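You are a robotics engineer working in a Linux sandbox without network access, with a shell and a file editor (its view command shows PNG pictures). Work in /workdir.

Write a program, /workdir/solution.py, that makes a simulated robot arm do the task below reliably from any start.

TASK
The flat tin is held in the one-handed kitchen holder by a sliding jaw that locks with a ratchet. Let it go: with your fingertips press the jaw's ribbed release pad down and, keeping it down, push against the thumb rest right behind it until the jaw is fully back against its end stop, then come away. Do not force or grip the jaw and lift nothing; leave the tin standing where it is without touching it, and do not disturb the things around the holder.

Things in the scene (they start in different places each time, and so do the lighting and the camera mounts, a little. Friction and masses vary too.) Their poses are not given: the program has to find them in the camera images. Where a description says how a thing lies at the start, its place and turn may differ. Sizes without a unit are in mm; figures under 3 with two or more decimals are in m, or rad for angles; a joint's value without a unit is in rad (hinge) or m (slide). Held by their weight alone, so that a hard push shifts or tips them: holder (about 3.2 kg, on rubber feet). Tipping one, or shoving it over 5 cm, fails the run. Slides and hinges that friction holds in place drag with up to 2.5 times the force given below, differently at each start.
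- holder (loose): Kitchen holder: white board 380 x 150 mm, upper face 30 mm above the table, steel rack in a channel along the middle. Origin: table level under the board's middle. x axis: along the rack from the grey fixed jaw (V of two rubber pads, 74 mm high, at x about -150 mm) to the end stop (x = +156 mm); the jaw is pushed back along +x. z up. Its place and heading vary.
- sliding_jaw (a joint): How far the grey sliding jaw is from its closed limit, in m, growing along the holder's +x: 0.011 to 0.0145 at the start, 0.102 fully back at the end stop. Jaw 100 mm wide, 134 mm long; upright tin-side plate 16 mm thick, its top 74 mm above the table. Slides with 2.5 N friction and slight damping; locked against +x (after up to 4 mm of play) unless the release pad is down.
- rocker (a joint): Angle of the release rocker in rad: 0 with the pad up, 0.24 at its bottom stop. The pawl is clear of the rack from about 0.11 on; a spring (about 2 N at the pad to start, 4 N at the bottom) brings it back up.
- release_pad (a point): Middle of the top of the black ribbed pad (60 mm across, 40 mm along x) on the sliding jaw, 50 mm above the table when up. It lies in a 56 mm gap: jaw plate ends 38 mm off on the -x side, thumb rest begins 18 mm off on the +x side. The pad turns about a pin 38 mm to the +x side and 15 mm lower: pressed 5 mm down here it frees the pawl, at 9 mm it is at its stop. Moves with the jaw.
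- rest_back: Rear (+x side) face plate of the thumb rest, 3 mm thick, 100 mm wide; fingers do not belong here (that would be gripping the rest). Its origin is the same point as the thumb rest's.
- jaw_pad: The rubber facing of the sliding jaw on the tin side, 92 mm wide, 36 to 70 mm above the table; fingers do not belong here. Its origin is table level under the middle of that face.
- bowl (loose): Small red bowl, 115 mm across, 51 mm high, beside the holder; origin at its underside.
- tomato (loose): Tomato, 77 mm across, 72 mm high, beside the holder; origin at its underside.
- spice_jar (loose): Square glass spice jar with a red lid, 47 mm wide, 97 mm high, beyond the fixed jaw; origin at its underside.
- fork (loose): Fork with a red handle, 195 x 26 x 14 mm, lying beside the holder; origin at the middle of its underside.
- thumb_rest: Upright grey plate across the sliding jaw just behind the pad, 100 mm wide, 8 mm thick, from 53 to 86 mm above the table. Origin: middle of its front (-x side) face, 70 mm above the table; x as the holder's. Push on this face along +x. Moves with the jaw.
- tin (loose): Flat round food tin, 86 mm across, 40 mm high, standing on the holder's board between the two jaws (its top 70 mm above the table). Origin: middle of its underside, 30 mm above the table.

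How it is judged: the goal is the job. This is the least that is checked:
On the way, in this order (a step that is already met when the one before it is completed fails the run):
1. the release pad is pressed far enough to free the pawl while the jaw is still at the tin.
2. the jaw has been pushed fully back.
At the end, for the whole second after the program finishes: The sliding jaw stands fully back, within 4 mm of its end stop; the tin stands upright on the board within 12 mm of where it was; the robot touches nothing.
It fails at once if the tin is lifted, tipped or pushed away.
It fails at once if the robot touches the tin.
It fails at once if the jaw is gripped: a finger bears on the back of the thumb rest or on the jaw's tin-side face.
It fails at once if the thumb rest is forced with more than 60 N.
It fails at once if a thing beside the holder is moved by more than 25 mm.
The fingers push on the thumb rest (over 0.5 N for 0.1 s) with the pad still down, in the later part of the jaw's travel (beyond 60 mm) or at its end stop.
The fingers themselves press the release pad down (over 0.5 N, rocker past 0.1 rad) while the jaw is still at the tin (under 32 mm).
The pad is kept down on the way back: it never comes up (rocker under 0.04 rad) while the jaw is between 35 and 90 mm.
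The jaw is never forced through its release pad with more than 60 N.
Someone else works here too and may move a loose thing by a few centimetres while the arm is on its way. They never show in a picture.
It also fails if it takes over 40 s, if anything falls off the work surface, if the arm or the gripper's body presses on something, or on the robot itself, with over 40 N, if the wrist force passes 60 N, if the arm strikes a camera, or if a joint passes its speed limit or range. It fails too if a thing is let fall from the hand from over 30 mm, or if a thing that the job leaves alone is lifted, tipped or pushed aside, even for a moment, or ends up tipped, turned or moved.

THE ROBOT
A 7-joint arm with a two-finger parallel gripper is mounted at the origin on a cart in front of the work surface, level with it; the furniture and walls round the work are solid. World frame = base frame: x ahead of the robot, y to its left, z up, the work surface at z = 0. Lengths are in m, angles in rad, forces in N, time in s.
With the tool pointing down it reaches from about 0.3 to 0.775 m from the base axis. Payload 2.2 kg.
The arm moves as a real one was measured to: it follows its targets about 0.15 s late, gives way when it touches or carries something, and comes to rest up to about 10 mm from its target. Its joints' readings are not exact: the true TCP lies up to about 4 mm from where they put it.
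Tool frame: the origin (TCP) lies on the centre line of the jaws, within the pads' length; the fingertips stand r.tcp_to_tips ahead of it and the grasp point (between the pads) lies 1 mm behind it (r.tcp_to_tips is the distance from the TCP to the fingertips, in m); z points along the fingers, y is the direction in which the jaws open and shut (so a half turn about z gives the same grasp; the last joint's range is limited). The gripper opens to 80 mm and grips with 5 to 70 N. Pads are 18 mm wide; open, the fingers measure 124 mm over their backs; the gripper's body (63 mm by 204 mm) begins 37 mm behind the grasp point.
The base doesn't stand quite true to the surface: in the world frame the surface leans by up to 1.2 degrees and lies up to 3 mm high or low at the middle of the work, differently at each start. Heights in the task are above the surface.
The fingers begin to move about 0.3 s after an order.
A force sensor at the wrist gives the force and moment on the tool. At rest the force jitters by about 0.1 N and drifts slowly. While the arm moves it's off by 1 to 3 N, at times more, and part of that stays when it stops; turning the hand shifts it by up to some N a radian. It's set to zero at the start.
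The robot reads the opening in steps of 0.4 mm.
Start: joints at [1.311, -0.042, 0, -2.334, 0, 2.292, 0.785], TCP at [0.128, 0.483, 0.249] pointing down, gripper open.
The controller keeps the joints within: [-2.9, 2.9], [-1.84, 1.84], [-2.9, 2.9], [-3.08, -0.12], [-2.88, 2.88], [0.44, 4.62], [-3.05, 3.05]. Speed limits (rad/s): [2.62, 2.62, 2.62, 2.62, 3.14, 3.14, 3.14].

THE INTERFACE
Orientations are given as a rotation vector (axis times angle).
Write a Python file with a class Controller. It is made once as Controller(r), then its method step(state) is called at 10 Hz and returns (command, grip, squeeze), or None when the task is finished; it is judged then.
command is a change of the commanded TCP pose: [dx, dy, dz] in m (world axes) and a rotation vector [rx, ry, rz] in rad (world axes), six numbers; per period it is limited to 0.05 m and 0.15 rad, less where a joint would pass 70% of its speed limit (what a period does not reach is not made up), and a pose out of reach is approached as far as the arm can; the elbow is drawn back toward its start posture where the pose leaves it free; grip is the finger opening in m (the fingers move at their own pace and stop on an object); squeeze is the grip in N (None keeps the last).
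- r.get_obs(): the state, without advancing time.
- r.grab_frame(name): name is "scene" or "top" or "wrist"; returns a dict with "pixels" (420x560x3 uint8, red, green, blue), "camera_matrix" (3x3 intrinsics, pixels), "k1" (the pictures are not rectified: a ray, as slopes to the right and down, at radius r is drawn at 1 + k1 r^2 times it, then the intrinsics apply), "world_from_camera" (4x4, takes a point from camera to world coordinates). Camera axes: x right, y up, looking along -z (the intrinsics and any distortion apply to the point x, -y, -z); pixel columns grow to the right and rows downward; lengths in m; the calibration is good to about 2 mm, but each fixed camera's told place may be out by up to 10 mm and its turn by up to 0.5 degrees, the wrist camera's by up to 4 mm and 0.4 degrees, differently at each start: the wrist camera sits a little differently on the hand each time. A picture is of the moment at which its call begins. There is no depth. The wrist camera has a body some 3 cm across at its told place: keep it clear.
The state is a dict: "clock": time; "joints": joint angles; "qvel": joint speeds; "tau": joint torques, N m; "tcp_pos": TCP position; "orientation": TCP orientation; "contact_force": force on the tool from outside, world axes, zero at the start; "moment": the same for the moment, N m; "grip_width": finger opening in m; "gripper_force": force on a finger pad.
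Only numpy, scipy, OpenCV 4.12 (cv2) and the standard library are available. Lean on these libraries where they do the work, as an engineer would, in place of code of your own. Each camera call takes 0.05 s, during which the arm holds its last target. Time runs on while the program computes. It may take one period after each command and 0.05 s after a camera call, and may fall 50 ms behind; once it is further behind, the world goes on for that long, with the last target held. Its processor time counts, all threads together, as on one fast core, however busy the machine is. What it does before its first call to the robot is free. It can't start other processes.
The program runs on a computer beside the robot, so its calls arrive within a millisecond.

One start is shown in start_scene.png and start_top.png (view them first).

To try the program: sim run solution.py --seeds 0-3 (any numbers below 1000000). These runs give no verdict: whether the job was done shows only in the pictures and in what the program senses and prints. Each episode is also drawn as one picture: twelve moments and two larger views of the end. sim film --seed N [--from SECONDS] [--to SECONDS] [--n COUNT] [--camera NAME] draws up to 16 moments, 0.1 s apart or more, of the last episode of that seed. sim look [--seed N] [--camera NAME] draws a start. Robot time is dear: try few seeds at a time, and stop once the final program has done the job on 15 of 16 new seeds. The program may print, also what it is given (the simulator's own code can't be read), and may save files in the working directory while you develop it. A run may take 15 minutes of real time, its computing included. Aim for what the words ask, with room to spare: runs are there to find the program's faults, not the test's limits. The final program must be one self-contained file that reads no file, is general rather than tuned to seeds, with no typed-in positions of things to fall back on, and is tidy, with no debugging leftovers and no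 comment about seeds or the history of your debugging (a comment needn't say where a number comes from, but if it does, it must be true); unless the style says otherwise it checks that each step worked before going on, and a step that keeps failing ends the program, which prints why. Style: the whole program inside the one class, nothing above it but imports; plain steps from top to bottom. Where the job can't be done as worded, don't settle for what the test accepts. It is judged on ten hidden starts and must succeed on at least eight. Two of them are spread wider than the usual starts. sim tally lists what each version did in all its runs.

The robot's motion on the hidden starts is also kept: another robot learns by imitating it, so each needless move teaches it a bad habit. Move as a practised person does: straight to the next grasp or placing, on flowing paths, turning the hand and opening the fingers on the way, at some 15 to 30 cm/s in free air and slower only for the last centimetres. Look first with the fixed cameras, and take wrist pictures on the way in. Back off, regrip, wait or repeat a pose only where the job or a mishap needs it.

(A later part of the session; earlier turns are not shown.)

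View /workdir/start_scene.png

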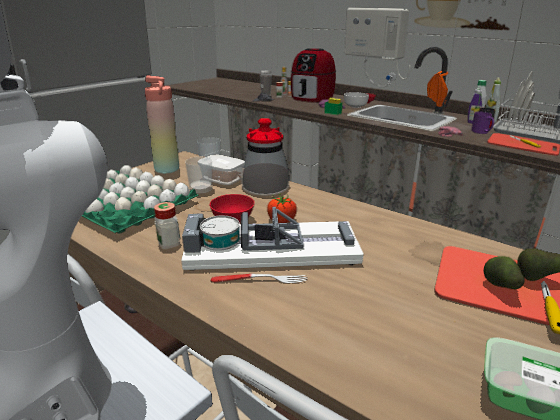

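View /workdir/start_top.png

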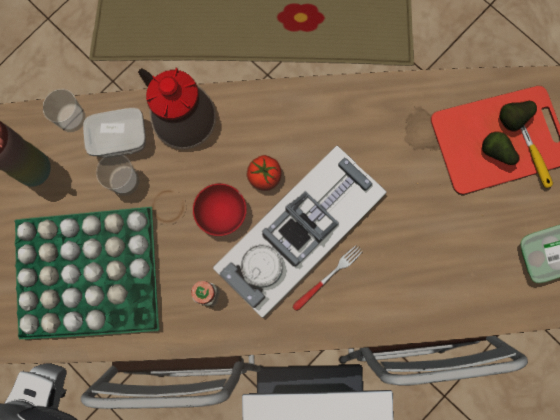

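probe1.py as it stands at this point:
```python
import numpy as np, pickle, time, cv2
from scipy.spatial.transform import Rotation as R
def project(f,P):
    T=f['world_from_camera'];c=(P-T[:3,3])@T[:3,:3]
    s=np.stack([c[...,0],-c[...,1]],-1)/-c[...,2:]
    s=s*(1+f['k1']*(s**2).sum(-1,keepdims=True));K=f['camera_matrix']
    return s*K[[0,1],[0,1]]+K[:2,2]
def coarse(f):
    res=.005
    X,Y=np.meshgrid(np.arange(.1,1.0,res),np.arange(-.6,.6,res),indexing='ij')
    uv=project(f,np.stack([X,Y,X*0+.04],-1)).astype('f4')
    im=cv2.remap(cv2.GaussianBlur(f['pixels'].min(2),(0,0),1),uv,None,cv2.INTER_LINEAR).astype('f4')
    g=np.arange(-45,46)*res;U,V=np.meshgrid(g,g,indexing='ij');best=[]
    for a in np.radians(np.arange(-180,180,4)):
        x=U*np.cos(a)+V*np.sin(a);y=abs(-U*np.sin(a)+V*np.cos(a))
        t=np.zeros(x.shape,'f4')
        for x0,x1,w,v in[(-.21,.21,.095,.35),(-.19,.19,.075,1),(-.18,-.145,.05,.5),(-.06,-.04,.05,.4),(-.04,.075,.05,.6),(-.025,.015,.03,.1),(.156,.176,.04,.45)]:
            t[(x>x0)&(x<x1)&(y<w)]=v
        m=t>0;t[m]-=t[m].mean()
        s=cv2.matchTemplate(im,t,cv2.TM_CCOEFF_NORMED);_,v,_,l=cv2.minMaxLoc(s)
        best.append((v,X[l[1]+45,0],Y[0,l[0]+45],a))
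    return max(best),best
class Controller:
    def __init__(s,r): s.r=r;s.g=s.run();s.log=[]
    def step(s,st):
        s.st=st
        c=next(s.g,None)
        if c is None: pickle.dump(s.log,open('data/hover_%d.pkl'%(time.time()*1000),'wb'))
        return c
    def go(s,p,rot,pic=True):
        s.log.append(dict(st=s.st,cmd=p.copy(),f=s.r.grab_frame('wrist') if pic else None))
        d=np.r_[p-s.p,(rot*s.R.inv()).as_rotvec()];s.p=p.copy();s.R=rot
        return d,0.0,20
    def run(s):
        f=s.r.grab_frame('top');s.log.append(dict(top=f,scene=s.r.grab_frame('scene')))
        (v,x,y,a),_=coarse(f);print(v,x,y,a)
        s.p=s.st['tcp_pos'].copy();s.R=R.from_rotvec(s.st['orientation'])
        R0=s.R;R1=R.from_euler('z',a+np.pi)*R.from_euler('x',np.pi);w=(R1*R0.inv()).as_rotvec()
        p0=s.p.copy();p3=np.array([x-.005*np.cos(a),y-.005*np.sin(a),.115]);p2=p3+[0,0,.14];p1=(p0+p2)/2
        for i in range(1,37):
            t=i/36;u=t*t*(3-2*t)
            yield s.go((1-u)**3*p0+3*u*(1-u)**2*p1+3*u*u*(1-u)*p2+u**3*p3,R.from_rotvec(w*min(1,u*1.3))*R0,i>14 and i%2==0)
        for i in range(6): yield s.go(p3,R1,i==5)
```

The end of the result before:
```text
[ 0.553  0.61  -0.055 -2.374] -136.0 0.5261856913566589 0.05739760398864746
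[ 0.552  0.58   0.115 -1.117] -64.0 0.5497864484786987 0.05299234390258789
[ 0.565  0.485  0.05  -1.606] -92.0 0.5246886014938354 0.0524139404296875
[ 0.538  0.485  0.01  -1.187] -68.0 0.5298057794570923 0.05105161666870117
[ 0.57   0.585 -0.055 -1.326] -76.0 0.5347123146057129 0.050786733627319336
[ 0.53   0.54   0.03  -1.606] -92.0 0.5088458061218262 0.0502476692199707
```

```bash
cd /workdir; python3 -c "
from probe1 import *
import glob
out=[]
for fn in sorted(glob.glob('data/start*')):
    st,F=pickle.load(open(fn,'rb'));f=F['top']
    (v,x,y,a),_=coarse(f)
    U,V=np.meshgrid(np.arange(-.25,.25,.0005),np.arange(.12,-.12,-.0005))
    P=np.stack([x+U*np.cos(a)-V*np.sin(a),y+U*np.sin(a)+V*np.cos(a),U*0+.04],-1)
    im=cv2.remap(f['pixels'][...,::-1].copy(),project(f,P).astype('f4'),None,cv2.INTER_CUBIC)
    print(im[240,::20].min(1),im[::20,700].min(1))
    for k in range(0,1000,100): cv2.line(im,(k,0),(k,30),(0,255,255))
    out.append(im)
cv2.imwrite('z.png',np.vstack(out))
"
```

View /workdir/z.png

```text
[ 90   6  88  48  50  44 102 104  77  98 173 179 178 155 168 181 178 149
  35 105  48 153  20  25  19  37  54  18  43 171 172 136  70 164 165 174
 171 174 168 165 154 100 104 128 106  79  80  80  82  82] [ 90  86  87  88  87 204 207 209 211 210 211 207 174 150 210 211 212 212
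 212 214  74  80  84  88]
[ 62  85 109  91  79  75  37 103 107  99 126 173 172 171 158 154 168 165
 137  37 106 101  22  18  21  24  33  83  19 151 152 126  87 139 136 146
 145 145 145 131 140  44 108 101  94  83  81  78  80  78] [ 76  75  79  82  83 184 187 188 189 187 190 184 146 109 187 188 188 190
 190 187  58  78  77  76]
```

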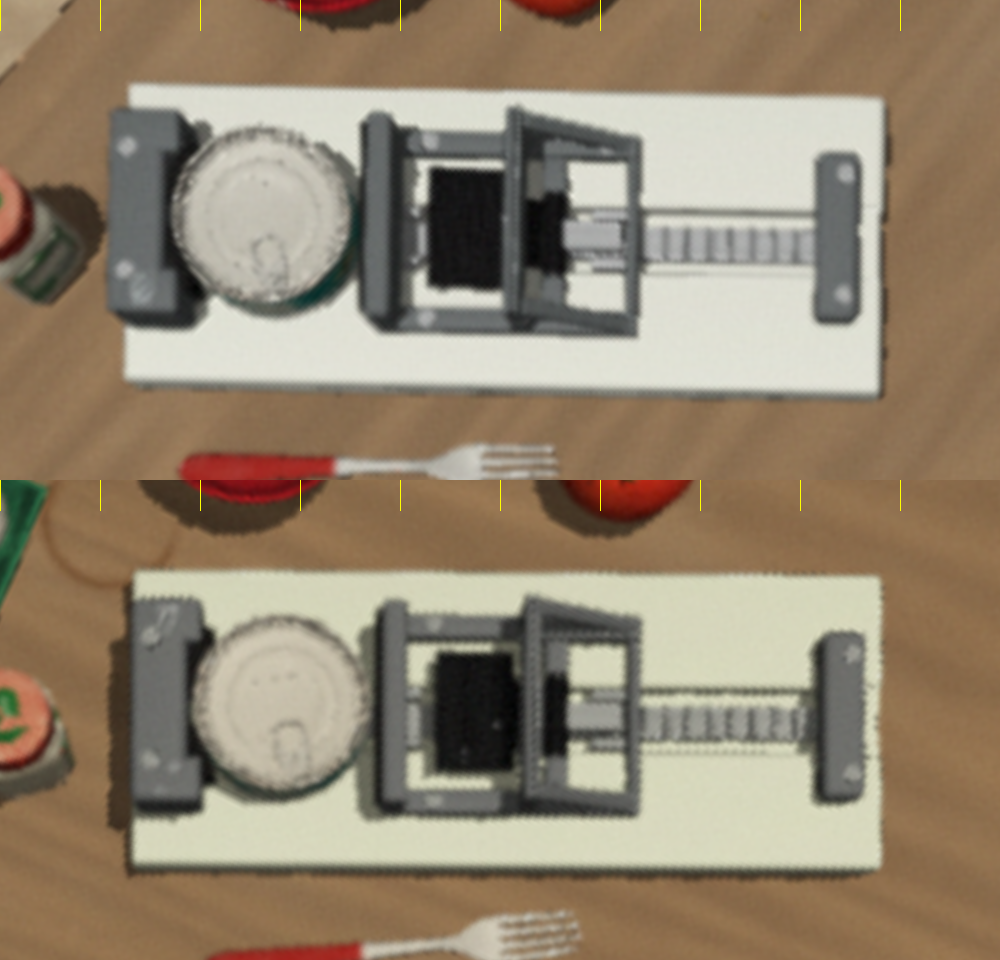

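```bash
cd /workdir; python3 - <<'E'
s=open('probe1.py').read()
import re
s=re.sub(r"for x0,x1,w,v in\[.*\]:","for x0,x1,w,v in[(-.21,.21,.1,.35),(-.19,.19,.075,1),(-.186,-.152,.05,.45),(-.068,.067,.05,.45),(.033,.06,.038,.9),(-.034,.006,.03,.1),(.156,.176,.042,.45)]:",s)
s=s.replace("x-.005*np.cos(a),y-.005*np.sin(a)","x-.017*np.cos(a),y-.017*np.sin(a)")
open('probe1.py','w').write(s)
E
python3 -c "
from probe1 import *
import glob
st,F=pickle.load(open(sorted(glob.glob('data/start*'))[0],'rb'))
for i in range(1,7):
    f=dict(F['top']);f['pixels']=cv2.imread(f'pics/look_{i}.png')[...,::-1]
    t=time.time();b,all=coarse(f);print(np.round(b,3),np.degrees(b[3]),max(x[0] for x in all if np.cos(x[3]-b[3])<0),time.time()-t)
"; sim run probe1.py --seeds 0-1; python3 -c "
from probe1 import *
import glob
np.set_printoptions(precision=4,suppress=True,linewidth=200)
rows=[]
for fn in sorted(glob.glob('data/hover*')):
    L=pickle.load(open(fn,'rb'))[1:]
    for l in L[::2]: print(round(l['st']['clock'],2),l['cmd'],l['st']['tcp_pos'],l['st']['contact_force'].round(1),l['st']['moment'].round(2),R.from_rotvec(l['st']['orientation']).as_matrix()[:,2])
    I=[l['f']['pixels'][...,::-1] for l in L if l['f']]
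    rows+=[np.hstack([I[k] for k in ks]) for ks in((1,3,5),(6,8,11))]
cv2.imwrite('m.png',np.vstack(rows))
"
```

View /workdir/m.png

```text
[ 0.602  0.61  -0.055 -2.374] -136.0 0.535520613193512 0.05277609825134277
[ 0.611  0.58   0.115 -1.117] -64.0 0.5540695786476135 0.05027437210083008
[ 0.595  0.485  0.05  -1.606] -92.0 0.5524470210075378 0.05144023895263672
[ 0.584  0.485  0.01  -1.187] -68.0 0.5428290963172913 0.05150341987609863
[ 0.596  0.585 -0.06  -1.326] -76.0 0.5435777902603149 0.05164647102355957
[ 0.571  0.54   0.025 -1.606] -92.0 0.5131160020828247 0.052175045013427734
seed 0: ran (6.2 s)
  peaks (forces smoothed over 0.04 s; joint_speed as a share of its limit): {'wrist_N': 2.33, 'joint_speed': 0.21}
  printed:
    0.6022053956985474 0.6100000000000004 -0.054999999999999494 -2.3736477827122884
seed 1: ran (6.2 s)
  peaks (forces smoothed over 0.04 s; joint_speed as a share of its limit): {'wrist_N': 1.83, 'joint_speed': 0.31}
  printed:
    0.6087666749954224 0.5400000000000004 0.10500000000000065 -1.117010721276371
seed 0 drawn, picture: /workdir/pics/film_4_0.png
seed 1 drawn, picture: /workdir/pics/film_4_1.png
2 run
0.0 [0.1298 0.4802 0.2483] [0.1281 0.482  0.2483] [0. 0. 0.] [-0. -0. -0.] [-0.0006 -0.0024 -1.    ]
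0.3 [0.1427 0.4665 0.2485] [0.1285 0.4818 0.2482] [-0.7  0.3  0.3] [0.02 0.05 0.  ] [-0.0007 -0.0027 -1.    ]
0.5 [0.167  0.4407 0.2488] [0.1385 0.4751 0.2448] [-0.8  0.8  0.4] [ 0.07  0.06 -0.01] [-0.0037 -0.0102 -0.9999]
0.7 [0.201  0.4045 0.2491] [0.1634 0.454  0.2431] [-1.5  0.5 -0. ] [0.09 0.02 0.  ] [-0.0097 -0.0169 -0.9998]
0.9 [0.243  0.3599 0.2493] [0.197  0.4195 0.2446] [-1.2 -0.6 -0.5] [ 0.08 -0.   -0.  ] [-0.0149 -0.0176 -0.9997]
1.1 [0.2907 0.3092 0.2489] [0.2383 0.3747 0.2455] [ 0.1  0.2 -0.5] [ 0.05 -0.01 -0.  ] [-0.0171 -0.0177 -0.9997]
1.3 [0.3418 0.2549 0.2475] [0.285 0.323 0.246] [-1.7 -0.3 -0.6] [ 0.03 -0.03 -0.  ] [-0.0187 -0.0152 -0.9997]
1.5 [0.3938 0.1997 0.2444] [0.3337 0.2667 0.2459] [1.4 1.6 0.2] [ 0.05 -0.08 -0.  ] [-0.0204 -0.011  -0.9997]
1.75 [0.4441 0.1462 0.2391] [0.3865 0.197  0.247 ] [ 1.5 -0.8 -0.3] [-0.18 -0.11 -0.01] [-0.0167  0.0078 -0.9998]
2.0 [0.4903 0.097  0.231 ] [0.4319 0.1451 0.2448] [ 1.6 -1.8  0.7] [-0.15 -0.09 -0.01] [-0.0009  0.0024 -1.    ]
2.25 [0.5305 0.0543 0.2198] [0.4775 0.0956 0.2366] [ 2.1 -1.5  1.2] [-0.13 -0.09 -0.  ] [ 0.0019 -0.0048 -1.    ]
2.5 [0.5633 0.0194 0.2056] [0.5173 0.0542 0.2258] [ 0.7 -1.5 -0.2] [-0.11 -0.09 -0.  ] [ 0.0008 -0.0061 -1.    ]
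2.75 [ 0.5881 -0.0069  0.1889] [0.5504 0.0183 0.2116] [ 2.2 -0.1 -1.4] [-0.1 -0.1 -0. ] [-0.0015 -0.0104 -0.9999]
3.0 [ 0.6051 -0.025   0.1707] [ 0.5757 -0.0071  0.1944] [ 0.6 -2.9  0.5] [-0.06 -0.09 -0.01] [-0.0065 -0.0143 -0.9999]
3.25 [ 0.6152 -0.0358  0.1524] [ 0.5936 -0.0248  0.1753] [ 1.5 -1.3  0.2] [-0.02 -0.07 -0.01] [-0.0123 -0.0162 -0.9998]
3.5 [ 0.6202 -0.0411  0.1359] [ 0.6048 -0.0355  0.1564] [ 1.8 -0.3 -1. ] [-0.01 -0.07 -0.01] [-0.0162 -0.0165 -0.9997]
3.75 [ 0.6219 -0.0429  0.1231] [ 0.6107 -0.0406  0.1394] [ 1.2 -0.6 -0.7] [ 0.02 -0.07 -0.01] [-0.0184 -0.016  -0.9997]
4.0 [ 0.6222 -0.0432  0.116 ] [ 0.6134 -0.0418  0.1261] [ 0.3 -0.1 -0.6] [ 0.01 -0.06 -0.  ] [-0.0186 -0.0117 -0.9998]
4.25 [ 0.6222 -0.0432  0.115 ] [ 0.6145 -0.0414  0.1186] [ 1.2 -0.8  0. ] [-0.   -0.07 -0.01] [-0.017  -0.0043 -0.9998]
4.45 [ 0.6222 -0.0432  0.115 ] [ 0.6153 -0.0406  0.1173] [ 1.2 -0.2 -0.3] [-0.01 -0.07 -0.01] [-0.0149  0.0034 -0.9999]
4.65 [ 0.6222 -0.0432  0.115 ] [ 0.616  -0.0404  0.1168] [ 1.3 -0.3 -0.1] [-0.02 -0.06 -0.01] [-0.014   0.0084 -0.9999]
0.0 [0.1295 0.4808 0.2483] [0.1281 0.482  0.2483] [0. 0. 0.] [ 0.   -0.01  0.  ] [-0.0006 -0.0024 -1.    ]
0.3 [0.1401 0.4713 0.2485] [0.1283 0.4819 0.2482] [-0.5  0.1  0.2] [ 0.02  0.03 -0.  ] [-0.0007 -0.0025 -1.    ]
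0.5 [0.1599 0.4535 0.2488] [0.1359 0.4776 0.246 ] [-0.6  1.4  0.8] [0.04 0.06 0.  ] [-0.0027 -0.0075 -1.    ]
0.7 [0.1878 0.4286 0.2491] [0.1566 0.4637 0.2437] [ 0.2  0.6 -1.4] [ 0.06  0.01 -0.  ] [-0.0069 -0.0138 -0.9999]
0.9 [0.2221 0.3979 0.2493] [0.1838 0.4404 0.2447] [-0.3  0.8 -0.1] [0.05 0.01 0.  ] [-0.0126 -0.0139 -0.9998]
1.1 [0.2612 0.363  0.2489] [0.2176 0.4095 0.2457] [-1.8  0.4 -0.1] [ 0.03 -0.01 -0.  ] [-0.0153 -0.0141 -0.9998]
1.3 [0.303  0.3256 0.2475] [0.256  0.3739 0.246 ] [-0.6  0.2  2. ] [ 0.03 -0.02 -0.  ] [-0.0173 -0.0142 -0.9997]
1.5 [0.3455 0.2875 0.2444] [0.2969 0.3351 0.2455] [ 0.1  0.1 -0.4] [ 0.01 -0.04  0.  ] [-0.0197 -0.0134 -0.9997]
1.75 [0.3867 0.2507 0.2391] [0.344  0.2869 0.2442] [ 0.8 -0.2 -0.8] [-0.12 -0.14 -0.01] [-0.0236 -0.007  -0.9997]
2.0 [0.4246 0.2169 0.231 ] [0.3778 0.2498 0.2423] [ 0.9 -0.1 -0.8] [-0.12 -0.08 -0.01] [-0.0179  0.0063 -0.9998]
2.25 [0.4575 0.1874 0.2198] [0.4151 0.2138 0.2354] [ 2.8  0.1 -0.8] [-0.12 -0.09 -0.02] [-0.0066 -0.0007 -1.    ]
2.5 [0.4843 0.1634 0.2056] [0.4476 0.1848 0.2243] [1.9 0.8 0.2] [-0.1  -0.07 -0.01] [-0.004 -0.008 -1.   ]
2.75 [0.5046 0.1453 0.1889] [0.4743 0.1612 0.2103] [ 0.9 -0.2  1.5] [-0.07 -0.07 -0.02] [-0.0064 -0.0085 -0.9999]
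3.0 [0.5185 0.1328 0.1707] [0.4953 0.1419 0.1938] [-0.2 -0.  -0.2] [-0.07 -0.06 -0.01] [-0.0087 -0.0106 -0.9999]
3.25 [0.5268 0.1254 0.1524] [0.5093 0.1304 0.1755] [ 1.3  1.5 -1.2] [-0.04 -0.05 -0.01] [-0.0113 -0.0129 -0.9999]
3.5 [0.5309 0.1217 0.1359] [0.5182 0.1233 0.1568] [ 0.2  1.  -0.7] [-0.03 -0.04 -0.01] [-0.0136 -0.0146 -0.9998]
3.75 [0.5323 0.1205 0.1231] [0.5228 0.1199 0.1399] [ 1.9  1.  -0.4] [-0.01 -0.04 -0.02] [-0.0152 -0.0154 -0.9998]
4.0 [0.5325 0.1203 0.116 ] [0.5248 0.1189 0.1267] [ 0.4  1.2 -0.7] [-0.01 -0.04 -0.01] [-0.0159 -0.0158 -0.9997]
4.25 [0.5325 0.1203 0.115 ] [0.5256 0.119  0.1191] [ 0.6  0.5 -0.5] [-0.01 -0.04 -0.01] [-0.016  -0.0141 -0.9998]
4.45 [0.5325 0.1203 0.115 ] [0.5261 0.1196 0.1178] [0.4 0.9 0. ] [ 0.   -0.04 -0.01] [-0.0159 -0.0097 -0.9998]
4.65 [0.5325 0.1203 0.115 ] [0.5264 0.1202 0.1175] [0.8 0.5 0.2] [-0.01 -0.04 -0.02] [-0.0166 -0.0042 -0.9999]
```

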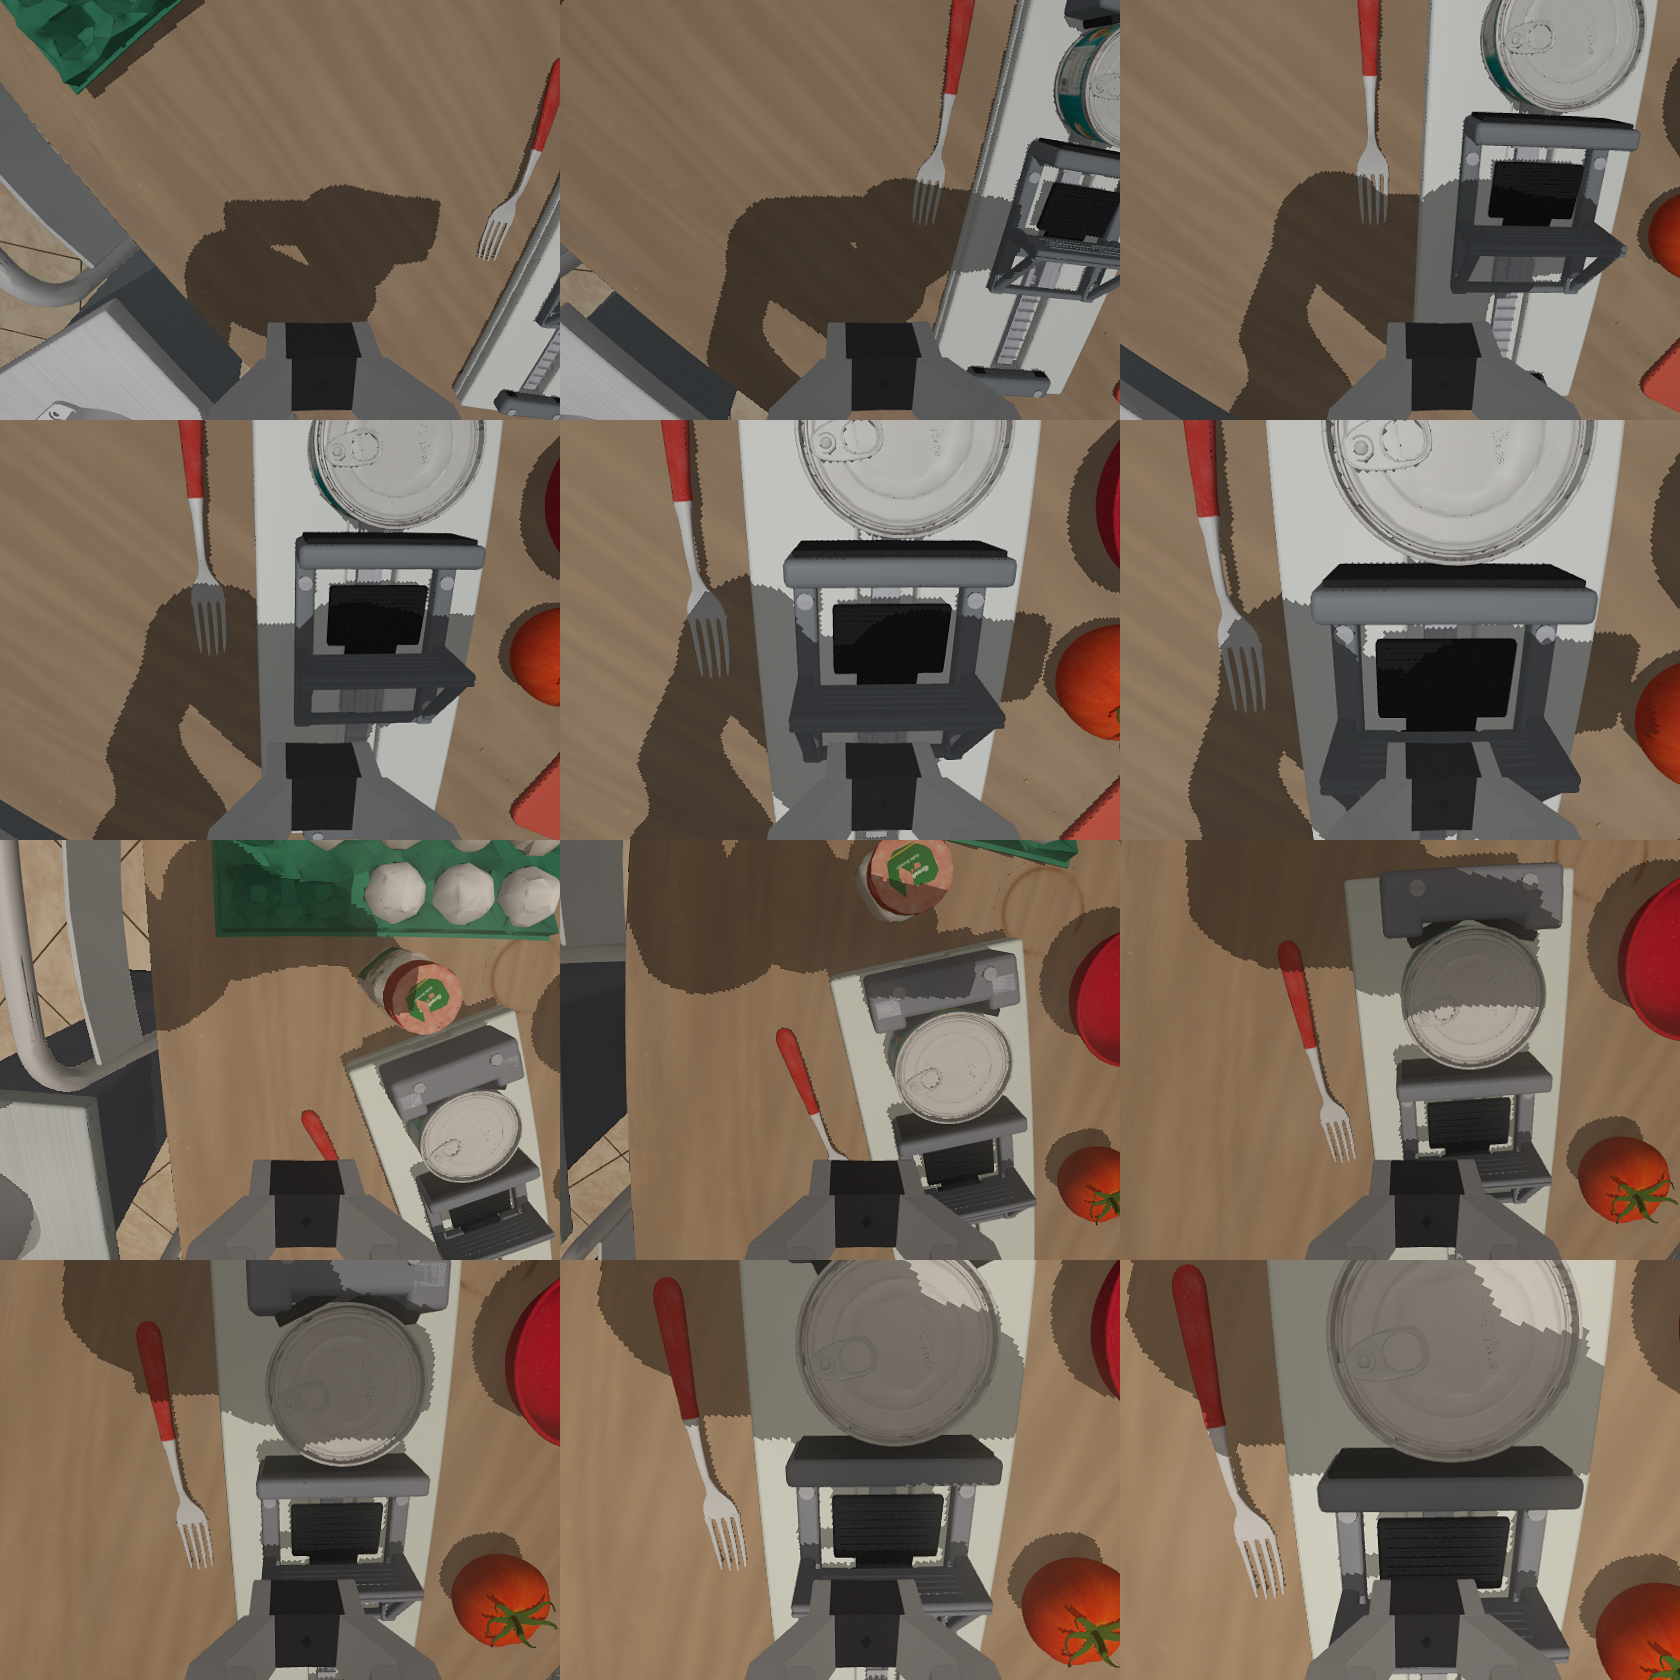

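```bash
cd /workdir; cat > vis.py <<'E'
import cv2
import numpy as np
from scipy.ndimage import map_coordinates
from scipy.optimize import least_squares
from scipy.spatial.transform import Rotation


class Vision:
    PAD_X = -0.013
    PAD_Z = 0.050

    @staticmethod
    def axes(heading):
        c, s = np.cos(heading), np.sin(heading)
        return np.array([[c, -s, 0], [s, c, 0], [0, 0, 1]])

    @staticmethod
    def project(frame, points):
        """Pixel (column, row) of each world point."""
        pose, matrix = frame["world_from_camera"], frame["camera_matrix"]
        local = (points - pose[:3, 3]) @ pose[:3, :3]
        slope = local[..., :2] * [1, -1] / np.maximum(-local[..., 2:], 1e-3)
        radius2 = np.minimum((slope ** 2).sum(-1, keepdims=True), 1.3)
        return slope * (1 + frame["k1"] * radius2) * np.diag(matrix)[:2] + matrix[:2, 2]

    def match(self, frame, image, centre, half, cell, boxes, headings):
        """Best (score, place, heading) of a flat pattern on the level plane round centre."""
        ticks = np.arange(-half, half + 1) * cell
        grid = np.stack(np.meshgrid(ticks, ticks, [0.0]), -1)[:, :, 0] + centre
        plan = cv2.remap(image, self.project(frame, grid).astype(np.float32), None,
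                         cv2.INTER_LINEAR, borderMode=cv2.BORDER_REPLICATE)
        nx, ny = round(boxes[0][1] / cell), round(boxes[0][2] / cell)
        x, y = np.meshgrid(np.arange(-nx, nx + 1) * cell, np.arange(-ny, ny + 1) * cell)
        pattern = np.full(x.shape, boxes[0][3], np.float32)
        for x0, x1, width, shade in boxes[1:]:
            inside = np.minimum(np.minimum(x - x0, x1 - x), width - abs(y))
            pattern += (shade - pattern) * np.clip(inside / cell + 0.5, 0, 1)
        found = []
        for heading in headings:
            turn = cv2.getRotationMatrix2D((half, half), np.degrees(heading), 1)
            view = cv2.warpAffine(plan, turn, plan.shape, borderMode=cv2.BORDER_REPLICATE)
            _, score, _, (col, row) = cv2.minMaxLoc(cv2.matchTemplate(view, pattern.astype(np.uint8), cv2.TM_CCOEFF_NORMED))
            shift = np.array([col + nx - half, row + ny - half, 0]) * cell
            found.append((score, centre + self.axes(heading) @ shift, heading))
        self.found=found
        return max(found, key=lambda f: f[0])

    def find_holder(self, frame):
        boxes = [(-0.205, 0.205, 0.090, 80), (-0.190, 0.190, 0.075, 200), (-0.187, -0.152, 0.050, 90),
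                 (-0.068, 0.067, 0.050, 90), (0.033, 0.060, 0.038, 180), (-0.034, 0.006, 0.030, 25),
                 (0.067, 0.156, 0.014, 150), (0.156, 0.177, 0.042, 95)]
        white = cv2.GaussianBlur(frame["pixels"].min(2), (0, 0), 1)
        score, middle, heading = self.match(frame, white, np.array([0.55, 0, 0.04]), 110, 0.005, boxes,
                                            np.radians(np.arange(-180, 180, 4)))
        return score, middle + self.axes(heading) @ [self.PAD_X, 0, 0.01], heading

    def find_pad(self, frame, pad, heading, tips_row):
        grey = cv2.GaussianBlur(frame["pixels"].max(2), (0, 0), 1)
        shade = (np.log(grey + 8.0) * 45).astype(np.uint8)
        boxes = [(-0.026, 0.026, 0.036, 200), (-0.020, 0.020, 0.030, 0), (0.0, 0.03, 0.016, 0)]
        return self.match(frame, shade[:tips_row], pad, 52, 0.002, boxes, heading + np.radians([-12, -6, 0, 6, 12]))

    def fit_edges(self, frame, pad, heading, hidden):
        lines = []
        for side in (-1, 1):
            lines += [((-0.015, side * 0.030, 0), (0.016, side * 0.030, 0), (0, side, 0), 12),
                      ((-0.020, side * 0.012, 0), (-0.020, side * 0.027, 0), (-1, 0, 0), 6),
                      ((0.020, side * 0.020, 0), (0.020, side * 0.027, 0), (1, 0, 0), 6),
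                      ((-0.15, side * 0.075, -0.02), (0.15, side * 0.075, -0.02), (0, -side, 0), 30)]
        points = np.vstack([np.linspace(a, b, n) for a, b, _, n in lines])
        lighter = np.vstack([np.tile(d, (n, 1)) for _, _, d, n in lines])
        ids = np.concatenate([[i]*l[3] for i,l in enumerate(lines)])
        shade = cv2.GaussianBlur(np.sqrt(frame["pixels"].min(2).astype(np.float32)), (0, 0), 0.8)
        def pixels(pose, local):
            return self.project(frame, local @ self.axes(pose[3]).T + pose[:3])
        pose = start = np.r_[pad, heading]
        for reach in (14, 6, 3):
            at = pixels(pose, points)
            along = pixels(pose, points + 0.001 * np.cross(lighter, [0, 0, 1])) - at
            normal = along[:, ::-1] * [1, -1] / np.linalg.norm(along, axis=1, keepdims=True)
            steps = np.arange(-reach, reach + 0.1, 0.25)
            scan = at[:, None] + steps[:, None] * normal[:, None]
            profile = map_coordinates(shade, scan.T[::-1], order=1, mode="nearest").T
            rise = profile[:, 6:] - profile[:, :-6]
            edge = at + steps[rise.argmax(1) + 3, None] * normal
            seen = (rise.max(1) > 0.4) & (edge > 3).all(1) & (edge < [556, 416]).all(1) & ~hidden(edge)
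            def misfit(p):
                return np.r_[((pixels(p, points) - edge) * normal).sum(1)[seen], (p - start) * [50, 50, 100, 5]]
            pose = least_squares(misfit, pose, loss="cauchy", f_scale=reach / 4, x_scale=[1, 1, 1, 15], max_nfev=8).x
        res=((pixels(pose, points) - edge) * normal).sum(1)
        self.dbg=(pixels(pose,points),edge,seen,res,ids)
        return pose, seen & (abs(res)<1.5)
E
cat > t1.py <<'E'
from vis import *
import glob,pickle,time
np.set_printoptions(precision=4,suppress=True,linewidth=200)
V=Vision();out=[]
for fn in sorted(glob.glob('data/hover*')):
    L=pickle.load(open(fn,'rb'))
    t=time.process_time();s,pad,h=V.find_holder(L[0]['top']);print('top',s,pad,h,max(f[0] for f in V.found if np.cos(f[2]-h)<0),time.process_time()-t)
    k=0
    for l in L[1:]:
        f=l['f']
        if not f: continue
        st=l['st'];tip=V.project(f,st['tcp_pos']+Rotation.from_rotvec(st['orientation']).apply([.009,0,.008]))
        t=time.process_time()
        s,p,hh=V.find_pad(f,pad,h,int(tip[1])-15)
        pose,ok=V.fit_edges(f,p,hh,lambda e:(e[:,1]>tip[1]-15)&(abs(e[:,0]-tip[0])<130))
        t=time.process_time()-t
        a,e,seen,res,ids=V.dbg
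        print(k,tip.round(),round(st['tcp_pos'][2],3),round(s,2),p,round(hh,2),pose,[int(ok[ids==i].sum()) for i in range(8)],np.array([np.median(res[(ids==i)&seen]) if ((ids==i)&seen).any() else 9 for i in range(8)]).round(1),round(t,3))
        if k in(5,8,11):
            im=cv2.resize(f['pixels'][...,::-1],None,fx=2,fy=2)
            for x,o in zip(a,ok): cv2.circle(im,tuple((x*2+.5).round().astype(int)),2,(0,255,0) if o else (0,0,255),-1)
            out.append(im[100:800,380:1100])
        k+=1
cv2.imwrite('m.png',np.vstack([np.hstack(out[:3]),np.hstack(out[3:])]))
E
python3 t1.py
```

View /workdir/m.png

```text
top 0.8446691036224365 [ 0.622  -0.0486  0.05  ] -2.3736477827122884 0.7199743390083313 0.07514741000000003
0 [311. 304.] 0.245 0.51 [ 0.5728 -0.0251  0.05  ] -2.16 [ 0.5719 -0.0245  0.0498 -2.1604] [0, 0, 0, 7, 0, 0, 0, 0] [9.  9.  9.  0.1 9.  9.  9.  9. ] 0.029
1 [311. 304.] 0.247 0.69 [ 0.5698 -0.0545  0.05  ] -2.16 [ 0.5609 -0.0814  0.03   -2.2107] [8, 1, 4, 9, 0, 0, 0, 0] [-0.   0.8 -0.5 -0.   9.   9.   9.   9. ] 0.025
2 [311. 304.] 0.242 0.68 [ 0.6198 -0.0447  0.05  ] -2.16 [ 0.608  -0.0299  0.0735 -2.3048] [6, 2, 5, 9, 0, 0, 0, 0] [-0.2 -0.7 -0.2 -0.2  9.   9.   9.   9. ] 0.026
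3 [311. 304.] 0.233 0.85 [ 0.6192 -0.0486  0.05  ] -2.37 [ 0.6116 -0.0374  0.0643 -2.3834] [0, 6, 0, 22, 2, 6, 0, 9] [ 2.8  0.2  2.4  0.1 -2.1  0.1  2.3 -0.1] 0.026
4 [311. 304.] 0.22 0.87 [ 0.6192 -0.0486  0.05  ] -2.37 [ 0.6194 -0.0498  0.0496 -2.3846] [12, 6, 6, 12, 7, 6, 6, 15] [-0.8  0.3  0.1 -0.  -1.2  0.2  0.4  0. ] 0.025
5 [311. 304.] 0.205 0.87 [ 0.6177 -0.05    0.05  ] -2.37 [ 0.6189 -0.0494  0.0507 -2.3848] [12, 6, 6, 12, 7, 6, 6, 23] [ 0.2  0.7  0.2  0.4 -0.8  0.3  0.6 -0. ] 0.024
6 [311. 304.] 0.187 0.91 [ 0.6177 -0.05    0.05  ] -2.37 [ 0.6187 -0.0494  0.0515 -2.3826] [12, 6, 6, 19, 12, 6, 6, 20] [ 0.4  0.9  0.4  0.2 -0.8  0.2  0.8 -0.1] 0.025
7 [311. 304.] 0.168 0.93 [ 0.6177 -0.05    0.05  ] -2.37 [ 0.6186 -0.0495  0.0523 -2.3786] [12, 6, 6, 17, 11, 6, 6, 16] [ 0.3  0.9  0.9  0.4 -0.5  0.5  1.2 -0.2] 0.025
8 [311. 304.] 0.15 0.93 [ 0.6177 -0.05    0.05  ] -2.37 [ 0.6186 -0.0499  0.0526 -2.3772] [12, 6, 5, 15, 9, 6, 3, 15] [ 0.6  0.5  1.1  0.6 -0.6  0.3  1.5 -0.3] 0.024
9 [311. 304.] 0.134 0.94 [ 0.6191 -0.0514  0.05  ] -2.37 [ 0.6187 -0.0499  0.0528 -2.3759] [12, 6, 6, 14, 9, 6, 3, 15] [ 0.6  0.4  1.3  0.6 -0.4  0.2  1.5 -0.5] 0.025
10 [311. 304.] 0.123 0.94 [ 0.6191 -0.0514  0.05  ] -2.37 [ 0.6188 -0.05    0.053  -2.3752] [12, 6, 6, 14, 10, 6, 0, 14] [ 0.5  0.5  1.4  0.4 -0.6  0.2  1.7 -0.4] 0.026
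11 [311. 304.] 0.116 0.84 [ 0.6191 -0.0514  0.05  ] -2.37 [ 0.6187 -0.0501  0.0533 -2.3765] [11, 6, 0, 15, 10, 6, 0, 15] [ 0.6 -0.   9.   0.4 -0.2  0.   9.  -0.5] 0.026
top 0.8754541873931885 [0.5386 0.1146 0.05  ] -1.117010721276371 0.7604394555091858 0.06993457000000003
0 [311. 304.] 0.245 0.43 [0.4693 0.1777 0.05  ] -1.33 [ 0.4613  0.1973  0.0679 -1.2419] [0, 0, 0, 0, 0, 6, 5, 5] [ 9.   9.   9.   9.   9.  -0.3  0.  -0.6] 0.024
1 [311. 304.] 0.244 0.37 [0.6374 0.0953 0.05  ] -0.91 [ 0.6317  0.1203  0.0637 -0.7395] [4, 1, 0, 3, 0, 0, 0, 0] [ 1.  -0.   9.  -0.6  9.   9.   9.   9. ] 0.025
2 [311. 304.] 0.24 0.34 [0.6402 0.095  0.05  ] -0.91 [ 0.6371  0.0944  0.0415 -0.859 ] [0, 1, 6, 2, 0, 2, 0, 2] [ 9.  -0.4 -0.1  0.1  9.   0.9  9.  -0.8] 0.025
3 [311. 304.] 0.231 0.71 [0.5134 0.1166 0.05  ] -1.33 [ 0.5354  0.1219  0.0476 -1.1195] [0, 3, 0, 13, 0, 3, 0, 29] [ 9.  -1.1  9.   0.   9.   1.8  9.  -0. ] 0.025
4 [311. 304.] 0.219 0.85 [0.5429 0.1011 0.05  ] -1.12 [ 0.5453  0.1013  0.048  -1.1191] [0, 6, 0, 14, 3, 6, 0, 29] [ 9.   0.2  9.  -0.  -1.  -0.3  9.   0. ] 0.024
5 [311. 304.] 0.204 0.85 [0.5447 0.102  0.05  ] -1.12 [ 0.5449  0.1025  0.0489 -1.1141] [7, 6, 0, 15, 8, 6, 0, 17] [-0.   0.3  9.  -0.  -0.4 -0.2  9.  -0.3] 0.023
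6 [311. 304.] 0.187 0.83 [0.5447 0.102  0.05  ] -1.12 [ 0.5448  0.1024  0.0494 -1.1141] [11, 6, 0, 17, 11, 6, 0, 18] [ 0.   0.2  9.   0.1 -0.5 -0.2  9.  -0.3] 0.022
7 [311. 304.] 0.168 0.8 [0.5447 0.102  0.05  ] -1.12 [ 0.5448  0.1024  0.0498 -1.113 ] [12, 6, 0, 16, 12, 6, 0, 17] [ 0.2  0.3  9.   0.1 -0.5 -0.2  9.  -0.3] 0.022
8 [311. 304.] 0.15 0.82 [0.5447 0.102  0.05  ] -1.12 [ 0.5448  0.1025  0.0502 -1.1124] [11, 6, 0, 15, 11, 6, 0, 13] [ 0.2 -0.   9.   0.2 -0.4  0.   9.  -0.6] 0.023
9 [311. 304.] 0.134 0.83 [0.5447 0.102  0.05  ] -1.12 [ 0.5448  0.1026  0.0506 -1.1123] [9, 6, 0, 14, 9, 6, 0, 12] [ 0.2  0.2  9.   0.2 -0.3 -0.2  9.  -1.2] 0.023
10 [311. 304.] 0.123 0.83 [0.5447 0.102  0.05  ] -1.12 [ 0.5449  0.1026  0.0506 -1.1114] [7, 6, 0, 11, 7, 6, 0, 7] [ 0.3  0.2  9.   0.1 -0.6 -0.2  9.  -1.2] 0.024
11 [311. 304.] 0.117 0.81 [0.5447 0.102  0.05  ] -1.12 [ 0.5447  0.1024  0.0503 -1.1142] [5, 6, 0, 13, 3, 6, 0, 13] [ 0.5  0.2  9.   0.2 -1.5 -0.3  9.  -0.5] 0.025
```

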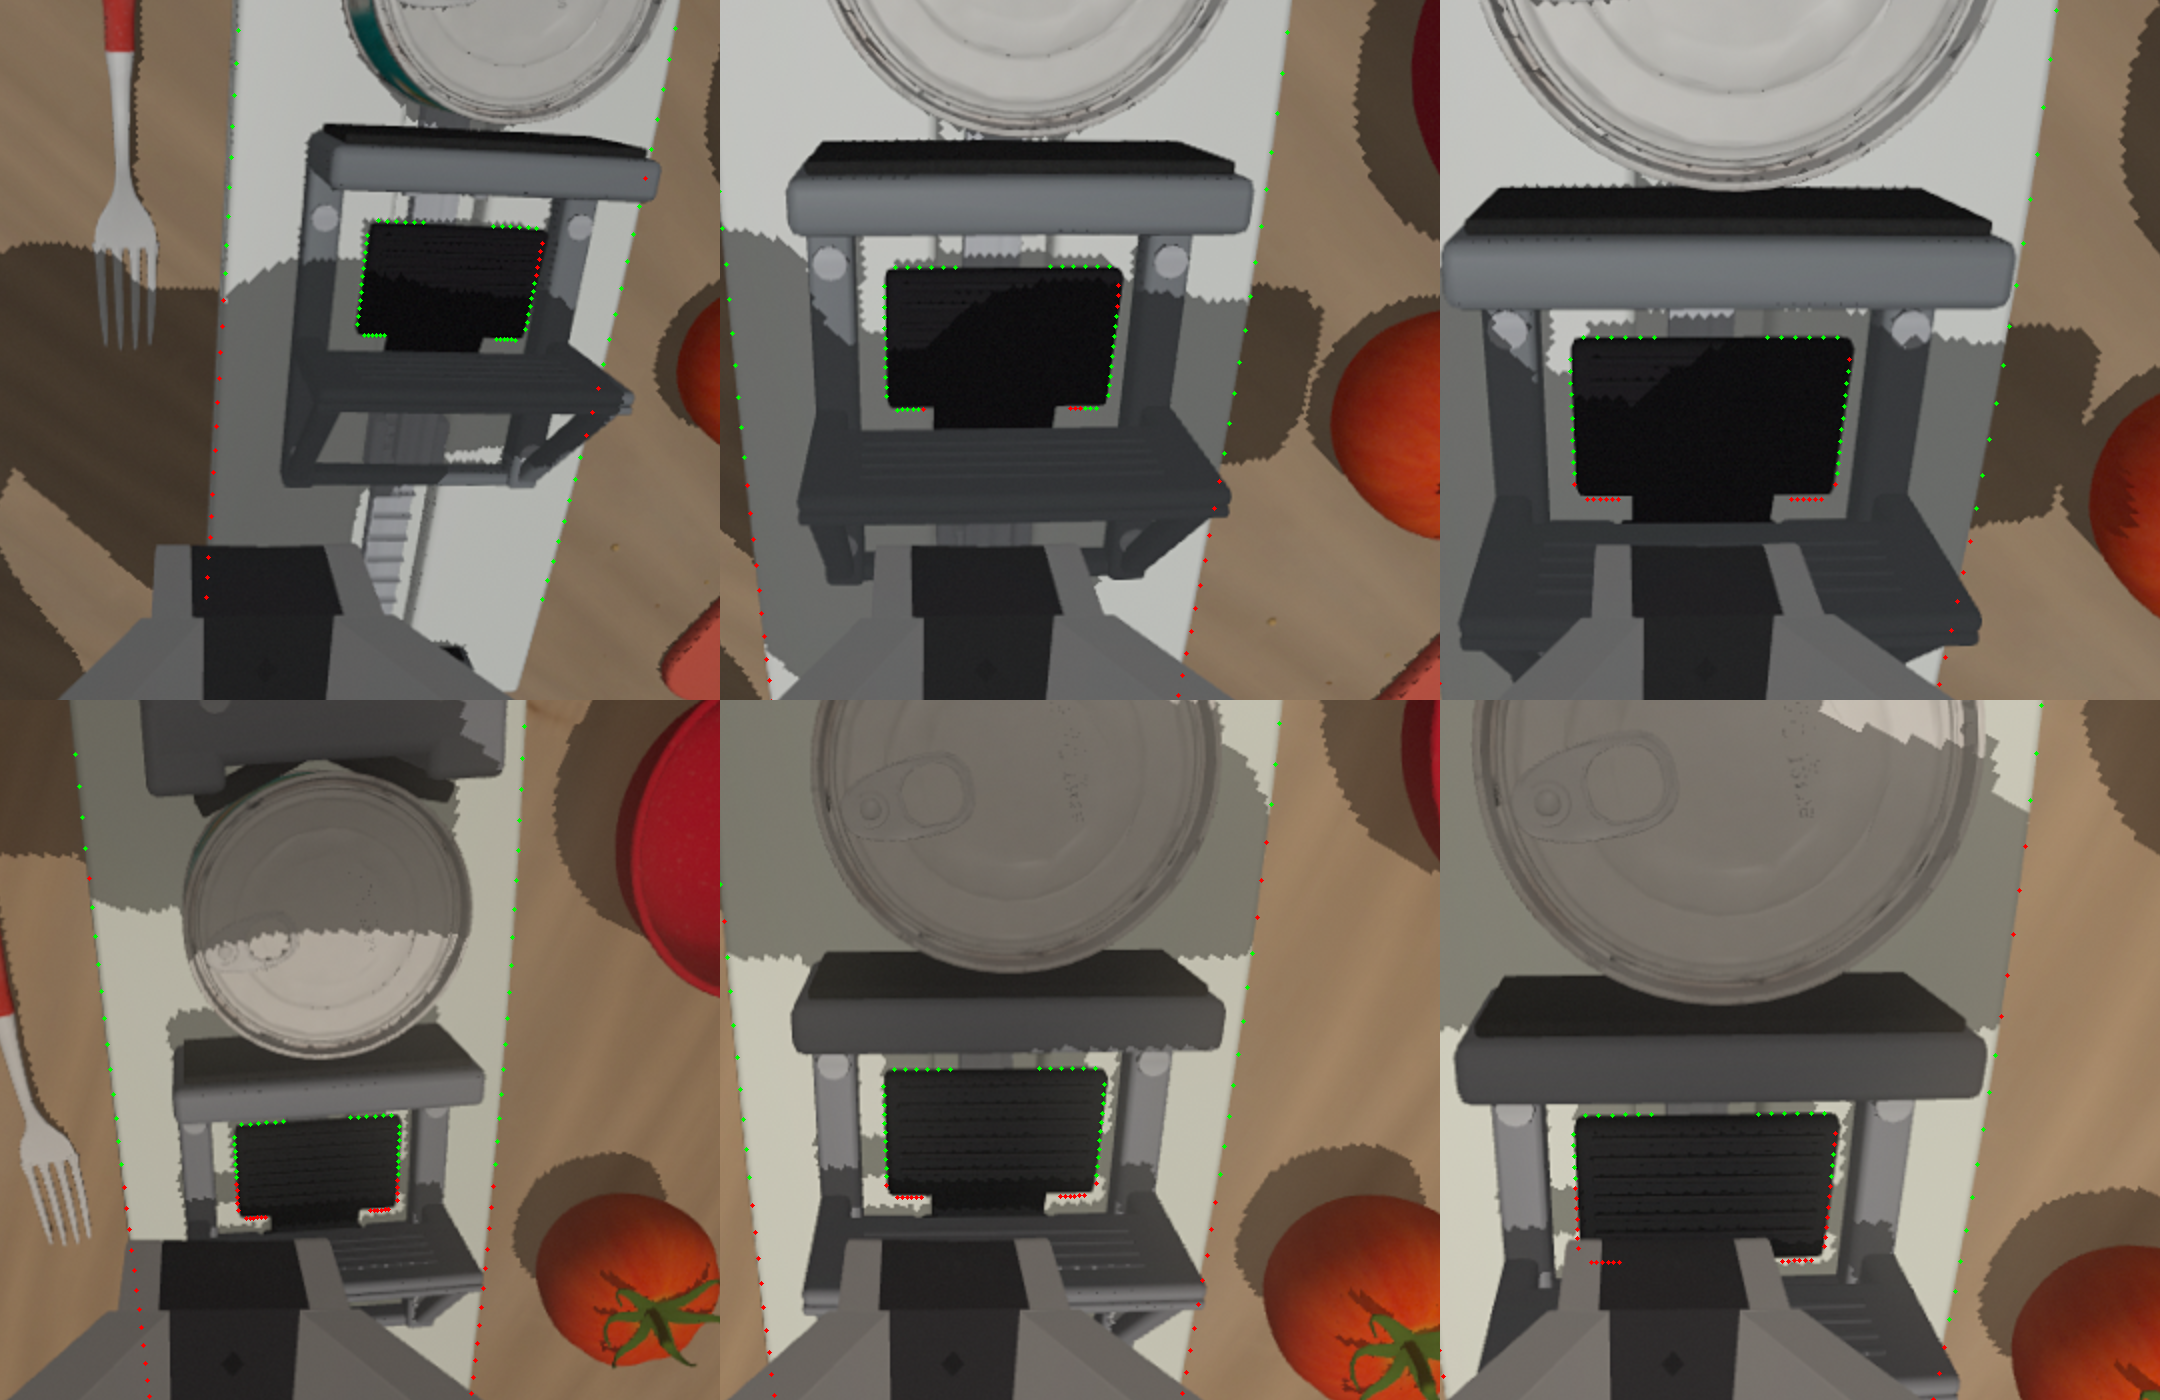

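View /workdir/pics/film_4_1.png

```bash
cd /workdir; sim film --seed 1 --from 5 --to 5.1 --n 1 --camera scene; sim film --seed 1 --n 1 --camera xx; python3 -c "
import cv2,numpy as np,pickle,glob
a=cv2.imread('pics/look_7.png')[290:]
L=pickle.load(open(sorted(glob.glob('data/hover*'))[0],'rb'));b=[l['f'] for l in L[1:] if l['f']][0]['pixels'][290:,:,::-1]
im=np.vstack([a,b]);im=(255*(im/255.)**.5).astype('u1')
cv2.imwrite('z.png',cv2.resize(im,None,fx=3,fy=3,interpolation=cv2.INTER_CUBIC))"
```

View /workdir/z.png

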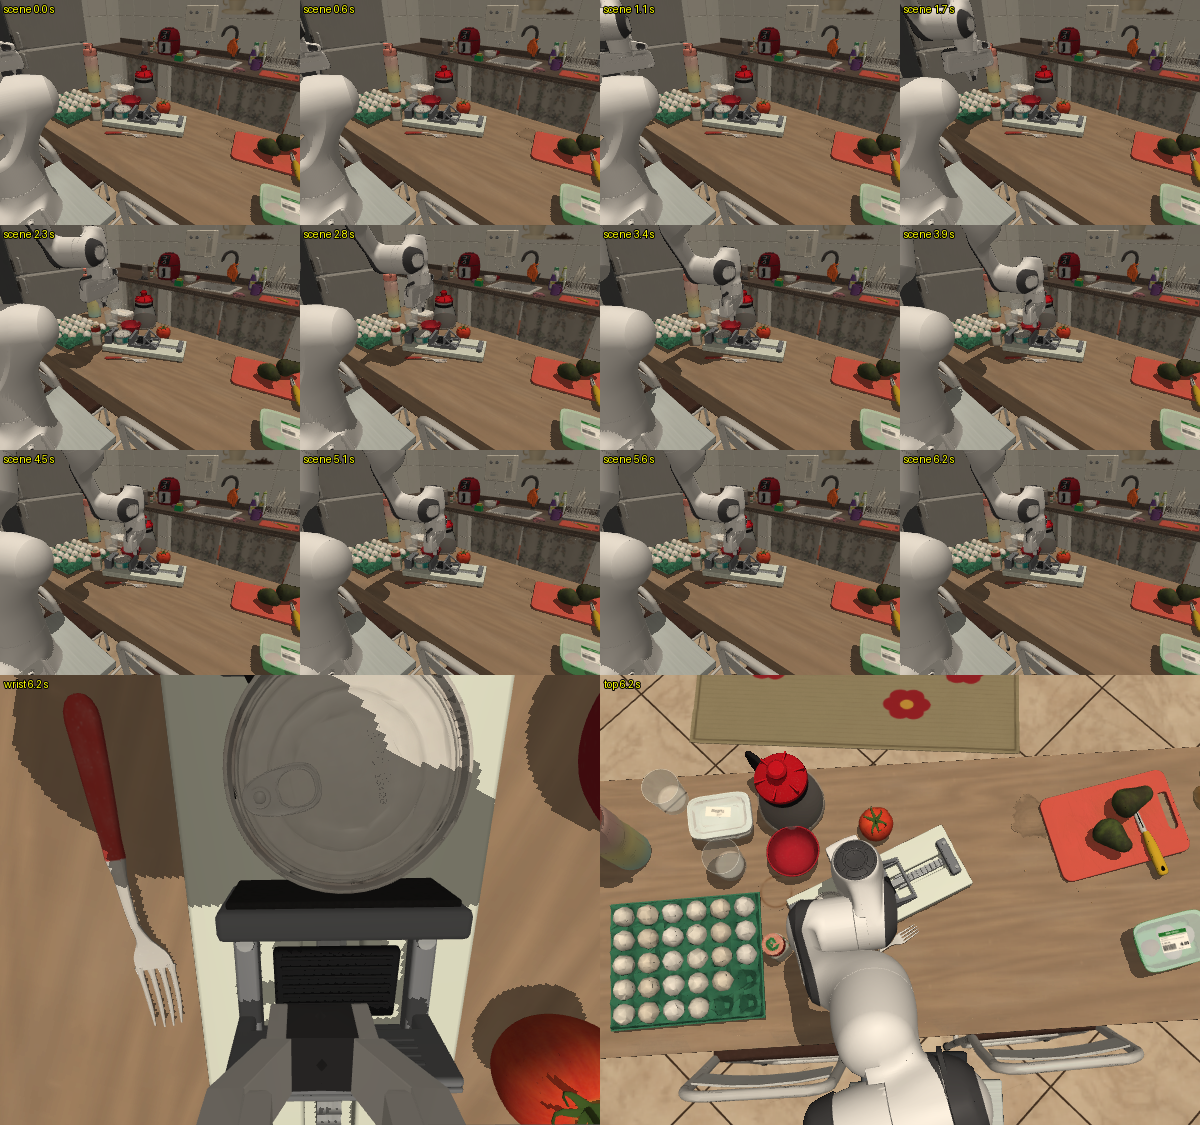

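```text
picture: /workdir/pics/part_0_1.png
refused: cameras: scene, top, wrist
```

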